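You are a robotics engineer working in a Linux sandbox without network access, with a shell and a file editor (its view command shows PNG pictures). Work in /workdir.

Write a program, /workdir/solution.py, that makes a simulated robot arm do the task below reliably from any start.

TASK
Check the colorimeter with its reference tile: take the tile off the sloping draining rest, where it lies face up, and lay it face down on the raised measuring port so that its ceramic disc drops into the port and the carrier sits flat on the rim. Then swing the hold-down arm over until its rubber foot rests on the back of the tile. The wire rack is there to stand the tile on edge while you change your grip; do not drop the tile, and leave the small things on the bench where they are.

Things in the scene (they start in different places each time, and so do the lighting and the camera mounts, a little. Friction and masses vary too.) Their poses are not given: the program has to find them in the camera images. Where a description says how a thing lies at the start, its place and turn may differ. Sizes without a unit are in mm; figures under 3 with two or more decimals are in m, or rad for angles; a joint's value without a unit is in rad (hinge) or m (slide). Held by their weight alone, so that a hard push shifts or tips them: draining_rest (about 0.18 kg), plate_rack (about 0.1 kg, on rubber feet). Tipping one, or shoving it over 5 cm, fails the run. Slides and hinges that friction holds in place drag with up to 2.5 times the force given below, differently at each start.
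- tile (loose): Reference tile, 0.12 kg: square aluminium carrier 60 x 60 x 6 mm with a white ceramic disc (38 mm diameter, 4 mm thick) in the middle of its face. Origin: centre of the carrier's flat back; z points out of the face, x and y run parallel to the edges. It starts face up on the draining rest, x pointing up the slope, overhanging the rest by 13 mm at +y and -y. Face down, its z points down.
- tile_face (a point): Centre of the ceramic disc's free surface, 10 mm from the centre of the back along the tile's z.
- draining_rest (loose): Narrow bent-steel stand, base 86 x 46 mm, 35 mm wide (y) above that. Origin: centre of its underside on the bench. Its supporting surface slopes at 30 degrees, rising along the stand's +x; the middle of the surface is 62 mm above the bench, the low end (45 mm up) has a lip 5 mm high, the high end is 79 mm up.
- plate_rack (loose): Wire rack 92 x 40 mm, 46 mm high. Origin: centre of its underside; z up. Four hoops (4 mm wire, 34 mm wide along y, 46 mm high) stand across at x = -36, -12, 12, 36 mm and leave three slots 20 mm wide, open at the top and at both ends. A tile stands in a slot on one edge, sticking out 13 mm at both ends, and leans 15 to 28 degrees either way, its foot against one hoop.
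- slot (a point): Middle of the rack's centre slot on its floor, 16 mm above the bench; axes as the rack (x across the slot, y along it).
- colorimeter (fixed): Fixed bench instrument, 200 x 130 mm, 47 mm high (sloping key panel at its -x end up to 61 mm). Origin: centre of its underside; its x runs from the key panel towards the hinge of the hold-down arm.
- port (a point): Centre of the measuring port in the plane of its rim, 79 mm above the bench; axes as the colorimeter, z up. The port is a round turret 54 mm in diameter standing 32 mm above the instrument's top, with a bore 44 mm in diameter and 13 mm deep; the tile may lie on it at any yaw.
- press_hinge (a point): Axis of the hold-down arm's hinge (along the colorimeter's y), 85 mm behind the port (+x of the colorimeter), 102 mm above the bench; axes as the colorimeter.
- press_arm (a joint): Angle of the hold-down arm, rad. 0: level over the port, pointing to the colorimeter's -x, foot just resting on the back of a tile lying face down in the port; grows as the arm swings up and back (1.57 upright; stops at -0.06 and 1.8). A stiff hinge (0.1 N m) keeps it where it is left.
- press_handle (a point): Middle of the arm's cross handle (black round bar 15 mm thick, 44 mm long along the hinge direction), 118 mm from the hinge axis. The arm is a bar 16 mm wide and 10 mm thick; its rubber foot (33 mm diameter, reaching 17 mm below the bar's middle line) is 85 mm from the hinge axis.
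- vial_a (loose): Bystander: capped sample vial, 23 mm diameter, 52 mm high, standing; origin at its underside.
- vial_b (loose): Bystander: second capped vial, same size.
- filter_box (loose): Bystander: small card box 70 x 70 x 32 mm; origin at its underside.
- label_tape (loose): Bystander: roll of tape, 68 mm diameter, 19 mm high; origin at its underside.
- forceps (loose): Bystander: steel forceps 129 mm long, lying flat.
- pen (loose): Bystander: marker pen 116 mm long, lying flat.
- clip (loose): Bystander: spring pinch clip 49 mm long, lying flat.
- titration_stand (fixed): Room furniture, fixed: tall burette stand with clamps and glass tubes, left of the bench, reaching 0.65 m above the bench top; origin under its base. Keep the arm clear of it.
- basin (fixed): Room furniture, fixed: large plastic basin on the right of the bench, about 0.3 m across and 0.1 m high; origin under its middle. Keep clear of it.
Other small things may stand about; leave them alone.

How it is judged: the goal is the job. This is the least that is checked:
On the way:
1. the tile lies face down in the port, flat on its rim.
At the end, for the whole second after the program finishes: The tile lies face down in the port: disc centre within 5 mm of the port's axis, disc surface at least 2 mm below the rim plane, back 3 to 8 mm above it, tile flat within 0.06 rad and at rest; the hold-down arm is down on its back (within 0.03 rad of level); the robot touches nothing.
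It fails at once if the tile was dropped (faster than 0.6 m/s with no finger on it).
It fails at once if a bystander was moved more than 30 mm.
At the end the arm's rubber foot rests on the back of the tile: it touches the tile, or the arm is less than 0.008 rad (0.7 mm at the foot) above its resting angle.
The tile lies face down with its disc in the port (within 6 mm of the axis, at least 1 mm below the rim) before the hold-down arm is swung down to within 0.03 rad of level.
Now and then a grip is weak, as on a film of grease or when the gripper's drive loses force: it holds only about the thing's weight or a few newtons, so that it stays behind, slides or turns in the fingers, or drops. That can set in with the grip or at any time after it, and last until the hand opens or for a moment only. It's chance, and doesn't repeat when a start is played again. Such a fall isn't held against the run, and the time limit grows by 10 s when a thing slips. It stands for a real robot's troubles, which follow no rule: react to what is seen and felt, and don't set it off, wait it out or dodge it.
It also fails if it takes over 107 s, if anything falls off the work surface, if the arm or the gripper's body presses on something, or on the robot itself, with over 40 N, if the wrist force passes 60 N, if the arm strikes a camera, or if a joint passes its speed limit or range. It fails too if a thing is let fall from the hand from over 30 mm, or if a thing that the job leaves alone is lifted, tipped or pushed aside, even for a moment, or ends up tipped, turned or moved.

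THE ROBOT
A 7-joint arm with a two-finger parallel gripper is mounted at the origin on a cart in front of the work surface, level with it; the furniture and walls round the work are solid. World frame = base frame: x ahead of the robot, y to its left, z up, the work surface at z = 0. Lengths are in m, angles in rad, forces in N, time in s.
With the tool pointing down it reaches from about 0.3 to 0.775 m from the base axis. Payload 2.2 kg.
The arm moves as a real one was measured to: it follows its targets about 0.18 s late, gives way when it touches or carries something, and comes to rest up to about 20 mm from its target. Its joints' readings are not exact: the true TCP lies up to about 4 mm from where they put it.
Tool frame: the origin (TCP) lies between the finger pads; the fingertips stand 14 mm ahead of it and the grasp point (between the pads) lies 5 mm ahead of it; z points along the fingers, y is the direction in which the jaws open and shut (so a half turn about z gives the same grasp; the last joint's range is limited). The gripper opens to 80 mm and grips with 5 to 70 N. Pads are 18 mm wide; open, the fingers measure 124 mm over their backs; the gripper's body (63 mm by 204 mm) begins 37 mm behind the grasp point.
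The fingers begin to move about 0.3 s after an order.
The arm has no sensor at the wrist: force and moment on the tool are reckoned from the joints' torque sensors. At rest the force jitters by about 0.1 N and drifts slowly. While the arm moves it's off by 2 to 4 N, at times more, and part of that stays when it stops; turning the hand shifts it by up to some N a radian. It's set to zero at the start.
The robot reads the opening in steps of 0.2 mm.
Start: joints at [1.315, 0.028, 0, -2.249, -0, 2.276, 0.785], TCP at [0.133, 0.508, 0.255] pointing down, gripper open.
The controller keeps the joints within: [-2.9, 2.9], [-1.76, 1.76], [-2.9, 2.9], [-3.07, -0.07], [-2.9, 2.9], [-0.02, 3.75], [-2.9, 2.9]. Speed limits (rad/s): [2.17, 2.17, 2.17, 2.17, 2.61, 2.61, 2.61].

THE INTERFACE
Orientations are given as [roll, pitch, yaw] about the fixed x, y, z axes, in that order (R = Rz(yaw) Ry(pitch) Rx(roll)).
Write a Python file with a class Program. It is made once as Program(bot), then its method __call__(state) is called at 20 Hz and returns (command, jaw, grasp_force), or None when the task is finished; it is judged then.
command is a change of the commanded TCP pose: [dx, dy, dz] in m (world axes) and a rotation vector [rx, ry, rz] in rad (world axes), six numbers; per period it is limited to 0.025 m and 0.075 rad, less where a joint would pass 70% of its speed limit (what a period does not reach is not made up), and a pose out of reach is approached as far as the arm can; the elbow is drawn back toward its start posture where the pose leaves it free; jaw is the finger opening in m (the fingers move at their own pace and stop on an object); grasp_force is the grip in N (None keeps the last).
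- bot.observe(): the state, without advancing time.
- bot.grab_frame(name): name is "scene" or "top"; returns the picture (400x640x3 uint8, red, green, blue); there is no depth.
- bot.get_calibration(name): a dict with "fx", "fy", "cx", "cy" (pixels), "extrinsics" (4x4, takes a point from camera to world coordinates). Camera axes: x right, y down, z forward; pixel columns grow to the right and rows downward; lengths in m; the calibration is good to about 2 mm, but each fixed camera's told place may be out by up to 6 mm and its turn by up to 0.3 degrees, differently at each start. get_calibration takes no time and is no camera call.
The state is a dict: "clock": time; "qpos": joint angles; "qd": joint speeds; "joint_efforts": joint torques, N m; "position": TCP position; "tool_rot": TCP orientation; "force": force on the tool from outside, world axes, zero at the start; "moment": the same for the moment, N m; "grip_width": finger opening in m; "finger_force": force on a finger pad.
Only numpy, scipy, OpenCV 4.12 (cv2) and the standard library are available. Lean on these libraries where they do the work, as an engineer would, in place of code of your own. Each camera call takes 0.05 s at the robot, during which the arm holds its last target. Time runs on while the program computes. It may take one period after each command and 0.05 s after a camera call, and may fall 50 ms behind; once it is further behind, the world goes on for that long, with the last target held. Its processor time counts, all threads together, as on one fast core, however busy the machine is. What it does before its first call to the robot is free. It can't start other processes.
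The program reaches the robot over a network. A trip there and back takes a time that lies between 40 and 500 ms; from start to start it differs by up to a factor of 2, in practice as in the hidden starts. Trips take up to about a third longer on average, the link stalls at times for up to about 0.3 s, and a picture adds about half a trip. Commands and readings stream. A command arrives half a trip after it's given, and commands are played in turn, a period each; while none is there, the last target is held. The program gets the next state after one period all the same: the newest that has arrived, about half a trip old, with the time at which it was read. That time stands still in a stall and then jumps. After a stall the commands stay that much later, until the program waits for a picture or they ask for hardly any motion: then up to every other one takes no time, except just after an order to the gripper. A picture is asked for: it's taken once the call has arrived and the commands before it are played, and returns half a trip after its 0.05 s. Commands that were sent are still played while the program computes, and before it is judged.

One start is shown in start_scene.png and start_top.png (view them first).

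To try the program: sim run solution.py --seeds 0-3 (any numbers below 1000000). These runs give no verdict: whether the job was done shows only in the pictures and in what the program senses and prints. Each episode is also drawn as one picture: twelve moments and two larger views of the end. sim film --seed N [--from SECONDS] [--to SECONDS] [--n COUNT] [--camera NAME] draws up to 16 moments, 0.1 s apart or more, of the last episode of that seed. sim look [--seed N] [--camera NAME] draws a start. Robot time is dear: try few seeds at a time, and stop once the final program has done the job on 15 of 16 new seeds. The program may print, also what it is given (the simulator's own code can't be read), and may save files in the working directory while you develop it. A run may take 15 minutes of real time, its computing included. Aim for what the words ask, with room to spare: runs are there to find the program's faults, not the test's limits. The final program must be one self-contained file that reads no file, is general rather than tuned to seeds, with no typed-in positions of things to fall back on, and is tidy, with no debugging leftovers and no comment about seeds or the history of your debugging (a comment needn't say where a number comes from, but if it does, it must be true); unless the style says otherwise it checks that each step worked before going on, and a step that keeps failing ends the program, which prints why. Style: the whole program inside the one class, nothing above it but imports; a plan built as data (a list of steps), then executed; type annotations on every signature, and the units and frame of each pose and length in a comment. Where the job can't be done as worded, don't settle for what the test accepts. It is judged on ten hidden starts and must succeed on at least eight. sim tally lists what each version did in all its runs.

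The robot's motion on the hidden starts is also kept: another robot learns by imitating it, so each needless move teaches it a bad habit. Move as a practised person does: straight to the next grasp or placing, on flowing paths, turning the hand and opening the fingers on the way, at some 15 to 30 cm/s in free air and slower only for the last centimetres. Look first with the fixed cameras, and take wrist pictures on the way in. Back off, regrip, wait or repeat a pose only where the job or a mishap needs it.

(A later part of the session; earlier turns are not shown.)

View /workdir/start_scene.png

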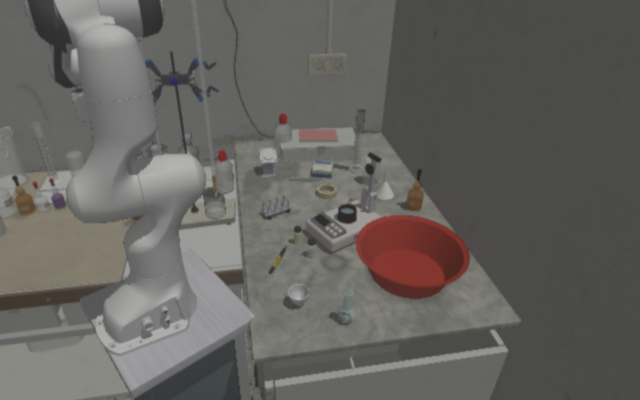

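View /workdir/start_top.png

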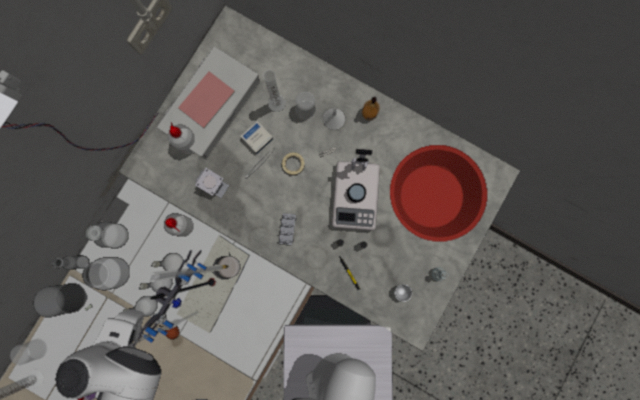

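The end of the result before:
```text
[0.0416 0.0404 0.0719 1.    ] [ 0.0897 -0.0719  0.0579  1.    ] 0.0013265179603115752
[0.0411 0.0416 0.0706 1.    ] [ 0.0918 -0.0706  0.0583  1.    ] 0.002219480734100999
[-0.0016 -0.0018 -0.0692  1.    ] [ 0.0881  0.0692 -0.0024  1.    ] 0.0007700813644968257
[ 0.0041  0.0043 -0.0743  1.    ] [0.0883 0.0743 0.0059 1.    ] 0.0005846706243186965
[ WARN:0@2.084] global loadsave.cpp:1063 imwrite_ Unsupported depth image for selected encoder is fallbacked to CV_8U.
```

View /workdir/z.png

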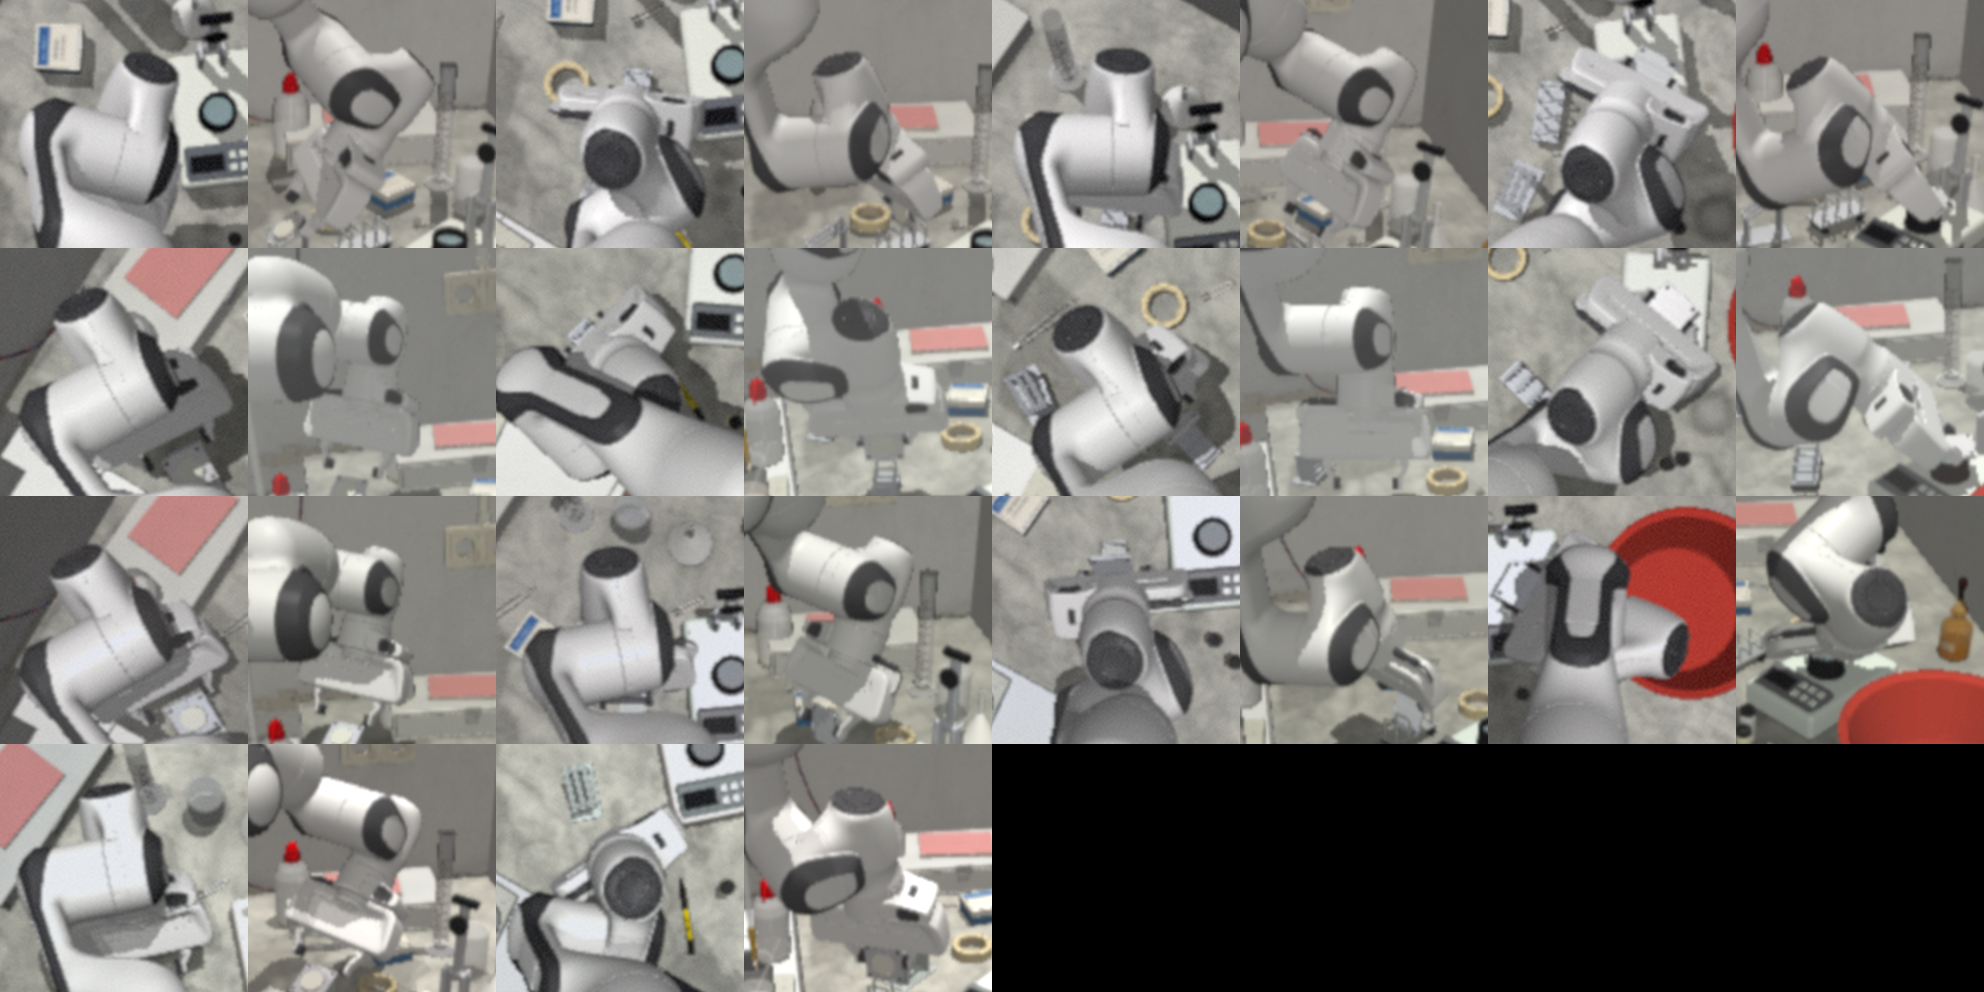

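```bash
cd /workdir; cat > t19.py <<'E'
from rv import *; from multiprocessing import Pool
np.set_printoptions(precision=2,suppress=True,linewidth=200)
def placed(f,T): return [(m,v@T[:3,:3].T+T[:3,3]) for m,v in f]
jobs=[]
for s in(11,0,19,16):
    D,P=loadrun(s)
    for L in D['looks']:
        if 'bias2' in L:
            for v in setup(P,L): jobs.append((v._replace(hidden=v.hidden&False),L['state']['qpos'],L['bias2']))
def capT(x): return P._upright([.088+x[0],.072+x[1],0],yaw=.3+x[2],roll=-np.pi/2)
def winT(x): return P._upright([0,0,0],np.pi/4)@P._upright([.058+x[0],0,.072+x[1]],pitch=np.pi-.3-x[2])
def job(a):
    kind,(v,q,b)=a;F=P._frames(q);F[:,:3,3]+=b
    T=F[5]@capT([0,0,0]) if kind=='cap' else F[6]@winT([0,0,0]); d=P._unit(v.camera['extrinsics'][:3,3]-T[:3,3])
    if d@T[:3,2]<.25: return None
    def model(x,view):
        sh=P._shape(P._solid('black',(70+x[3],70+x[4],0),(0,0,0),24) if kind=='cap' else P._solid('black',(8+x[3],20+x[4],0),(0,0,0)))
        T=F[5]@capT([0,0,x[2]]) if kind=='cap' else F[6]@winT([0,0,x[2]])
        return [(sh,P._nudged(T,np.r_[v.camera['extrinsics'][:3,:2]@x[:2],0,0,0]))]
    x=None
    for _ in range(3): x,sd=P._fit([v],model,[.006,.006,.15,5,5],[.001,.001,.03,1,1],x)
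    it=model(x,v);return x*[1e3,1e3,1,1,1],sd*[1e3,1e3,1,1,1],d@T[:3,:3],overlay(P,v,it,4,24,proj(v.camera,it[0][1][:3,3]))
for kind in('cap','win'):
    R=[r for r in Pool(4).map(job,[(kind,j) for j in jobs]) if r]
    for r in R: print(kind,r[0],r[1],r[2])
    ims=[r[3] for r in R];ims+=[ims[0]*0]*(-len(ims)%5)
    cv2.imwrite('z%s.png'%kind,np.vstack([np.hstack(ims[i:i+5]) for i in range(0,len(ims),5)])[...,::-1])
E
export OMP_NUM_THREADS=1 OPENBLAS_NUM_THREADS=1; python3 t19.py
```

View /workdir/zcap.png

View /workdir/zwin.png

```text
cap [ 5.98  2.21 -0.56  3.29 -4.01] [0.19 0.15 0.01 1.78 0.47] [-0.52  0.13  0.84]
cap [ 0.64 -3.94 -0.29 -0.76 -1.48] [6.   6.   0.15 5.   5.  ] [-0.67 -0.67  0.31]
cap [ 3.28  1.53 -0.52 -1.14 -3.31] [0.16 0.16 0.02 0.43 0.36] [ 0.47 -0.29  0.83]
cap [ 0.97  0.56 -0.52  0.26 -4.39] [0.42 0.22 0.01 1.71 0.95] [-0.56 -0.39  0.73]
cap [ 4.53 -0.64 -0.58  7.02 -3.5 ] [0.22 0.12 0.01 1.99 0.5 ] [-0.56  0.08  0.83]
cap [-0.22 -3.57 -0.47  0.08 -4.4 ] [0.15 0.15 0.01 0.51 0.33] [ 0.55 -0.5   0.67]
cap [ 1.17  0.65 -0.49 -3.32 -3.77] [0.54 0.38 0.01 1.78 1.47] [-0.49 -0.61  0.62]
cap [ 0.99 -3.48 -0.46 -0.75 -3.46] [0.13 0.15 0.01 0.62 0.31] [ 0.7  -0.41  0.59]
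cap [ 1.41  2.58 -0.5  -1.79 -1.72] [0.51 0.32 0.01 1.26 1.54] [-0.3  -0.81  0.51]
cap [  8.01  -6.65  -0.45 -10.88  -2.93] [0.3  0.2  0.02 2.45 0.76] [-0.61 -0.1   0.79]
cap [ -2.21 -11.45   0.12   3.27 -29.33] [0.79 0.39 0.03 2.22 0.91] [0.3  0.49 0.82]
cap [-0.24  0.53 -0.54 -2.19 -4.2 ] [0.3  0.24 0.02 0.67 0.77] [ 0.32 -0.63  0.71]
cap [  2.99  -7.36  -0.37 -10.55  -3.03] [0.17 0.15 0.03 1.35 0.43] [-0.35 -0.15  0.92]
cap [-2.11 -3.72 -0.44  1.88 -3.5 ] [0.14 0.18 0.01 0.72 0.36] [ 0.69 -0.51  0.52]
cap [ 0.21 -3.93 -0.48 -4.15  3.82] [0.63 0.57 0.01 1.7  1.85] [-0.31 -0.89  0.35]
cap [-1.91 -3.4  -0.47  0.11 -3.57] [0.12 0.18 0.01 0.63 0.31] [ 0.74 -0.49  0.47]
cap [ 0.63 -4.68 -0.47 -2.1   6.74] [0.66 0.61 0.01 1.59 2.34] [-0.27 -0.91  0.31]
cap [ 5.27 -7.26 -0.43 -9.8  -1.83] [0.39 0.31 0.03 3.03 0.88] [-0.62 -0.1   0.78]
cap [ 5.38 -0.14 -0.52 -2.5  -2.46] [0.22 0.14 0.02 2.   0.51] [-0.45  0.06  0.89]
cap [ 2.82 -2.34 -0.47  2.57 -5.32] [0.25 0.29 0.04 0.92 0.59] [ 0.63 -0.23  0.74]
cap [ 1.6   1.36 -0.55  2.89 -3.69] [0.43 0.25 0.01 1.93 0.96] [-0.4  -0.52  0.75]
cap [ 1.95  2.6  -0.56  2.24 -4.34] [0.16 0.34 0.01 1.55 0.91] [-0.52  0.39  0.76]
cap [ 1.11  4.8  -0.46 -0.86 -2.92] [0.15 0.2  0.02 0.51 0.41] [ 0.26 -0.37  0.89]
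cap [-1.94  2.67 -0.54  1.61 -5.71] [0.22 0.38 0.01 1.64 0.83] [-0.52  0.46  0.72]
cap [-2.65  3.74 -0.47 -0.75 -3.31] [0.13 0.19 0.02 0.53 0.38] [ 0.23 -0.37  0.9 ]
cap [ 4.85 -1.1  -0.5  -0.06  5.57] [0.54 0.17 0.01 3.06 0.95] [-0.77 -0.06  0.64]
cap [ 5.41  5.24 -0.33  1.44 -3.87] [0.19 0.18 0.04 0.6  0.49] [0.47 0.13 0.88]
cap [-0.44  0.09 -0.48 -1.77 -1.32] [0.43 0.26 0.01 1.05 1.09] [-0.14 -0.76  0.64]
win [ 2.11  1.45 -0.02 -5.24 -4.94] [1.06 1.8  0.14 2.23 3.62] [0.16 0.69 0.71]
win [-0. -0.  0.  0. -0.] [6.   6.   0.15 5.   5.  ] [-0.75  0.49  0.45]
win [ 3.43  1.87  0.02 -0.98  1.03] [0.22 0.56 0.14 0.7  1.2 ] [ 0.26 -0.31  0.92]
win [ 1.67 -2.35  0.01 -1.9  -1.01] [0.46 0.35 0.14 1.02 1.28] [-0.5   0.29  0.82]
win [ 4.17  0.07 -0.01 10.37 23.73] [0.21 0.59 0.09 0.6  1.88] [0.18 0.72 0.67]
win [-0.4  -1.94  0.02 -0.74  1.38] [0.44 0.52 0.14 1.26 1.38] [ 0.27 -0.54  0.8 ]
win [ 1.29 -3.42  0.   -0.24 -1.09] [0.46 0.38 0.13 1.18 1.1 ] [-0.62 -0.1   0.78]
win [ 0.95 -2.29 -0.   -0.29 -0.52] [0.27 0.33 0.12 0.75 0.82] [ 0.25 -0.58  0.78]
win [ 1.83 -1.05 -0.02 -0.47 -0.78] [0.36 0.35 0.13 1.23 1.19] [-0.66 -0.12  0.75]
win [ 1.83 -6.34 -0.02  0.22 -1.17] [0.56 0.5  0.13 1.27 1.55] [0.08 0.75 0.65]
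win [ 6.44  0.3   0.02 -0.49 -0.24] [0.27 0.34 0.1  0.8  0.85] [ 0.29 -0.44  0.85]
win [ 0.46 -1.61  0.01 -1.04 -0.5 ] [0.2  0.3  0.14 0.52 0.77] [0.18 0.57 0.8 ]
win [-1.62 -6.54 -0.01 -1.88 -1.39] [0.38 0.29 0.14 1.03 1.16] [0.28 0.57 0.77]
win [-1.01 -1.11 -0.03 -0.31 -0.53] [0.34 0.24 0.12 0.72 0.99] [ 0.25 -0.66  0.71]
win [-0.37 -4.62 -0.   -1.65 -0.99] [0.31 0.39 0.08 0.71 0.85] [-0.73 -0.32  0.61]
win [-1.25 -0.99 -0.02  0.1  -0.46] [0.28 0.43 0.13 0.82 0.96] [ 0.26 -0.68  0.68]
win [-0.29 -4.74 -0.08 -1.6   0.38] [0.44 0.45 0.07 0.91 1.06] [-0.74 -0.34  0.59]
win [-1.18 -6.52 -0.    0.56  1.17] [0.48 0.5  0.13 1.34 1.77] [0.06 0.76 0.65]
win [-0.92 -0.41  0.08 -5.82 -2.57] [0.57 0.97 0.13 1.57 2.51] [ 0.33 -0.63  0.7 ]
win [ 3.96  1.05  0.   -0.59 -0.15] [0.17 0.3  0.13 0.62 0.64] [0.35 0.39 0.85]
win [ 0. -0.  0. -0. -0.] [6.   6.   0.15 5.   5.  ] [ 0.87 -0.28  0.41]
win [-3.65  6.37 -0.19 15.58  5.79] [0.58 0.85 0.07 1.67 2.07] [ 0.39 -0.74  0.55]
win [ 1.23 -0.65 -0.08  4.54 -4.77] [1.08 1.22 0.14 2.85 2.42] [0.56 0.2  0.8 ]
win [ 2.37  5.12 -0.11  6.31 -1.15] [1.38 1.92 0.14 3.49 4.56] [ 0.37 -0.77  0.52]
win [ 2.25 -6.76 -0.05  3.44 -4.92] [0.95 1.12 0.14 2.81 2.32] [0.57 0.2  0.8 ]
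win [ 4.63 -2.87 -0.02  0.74 -3.03] [0.5  0.45 0.13 1.33 2.26] [0.12 0.88 0.47]
win [ 5.33  4.63  0.01 -0.18  0.24] [0.19 0.24 0.13 0.58 0.56] [ 0.31 -0.2   0.93]
win [-0.1  -1.27  0.07 -0.79 -1.28] [0.2  0.25 0.11 0.49 0.79] [-0.08  0.7   0.71]
```

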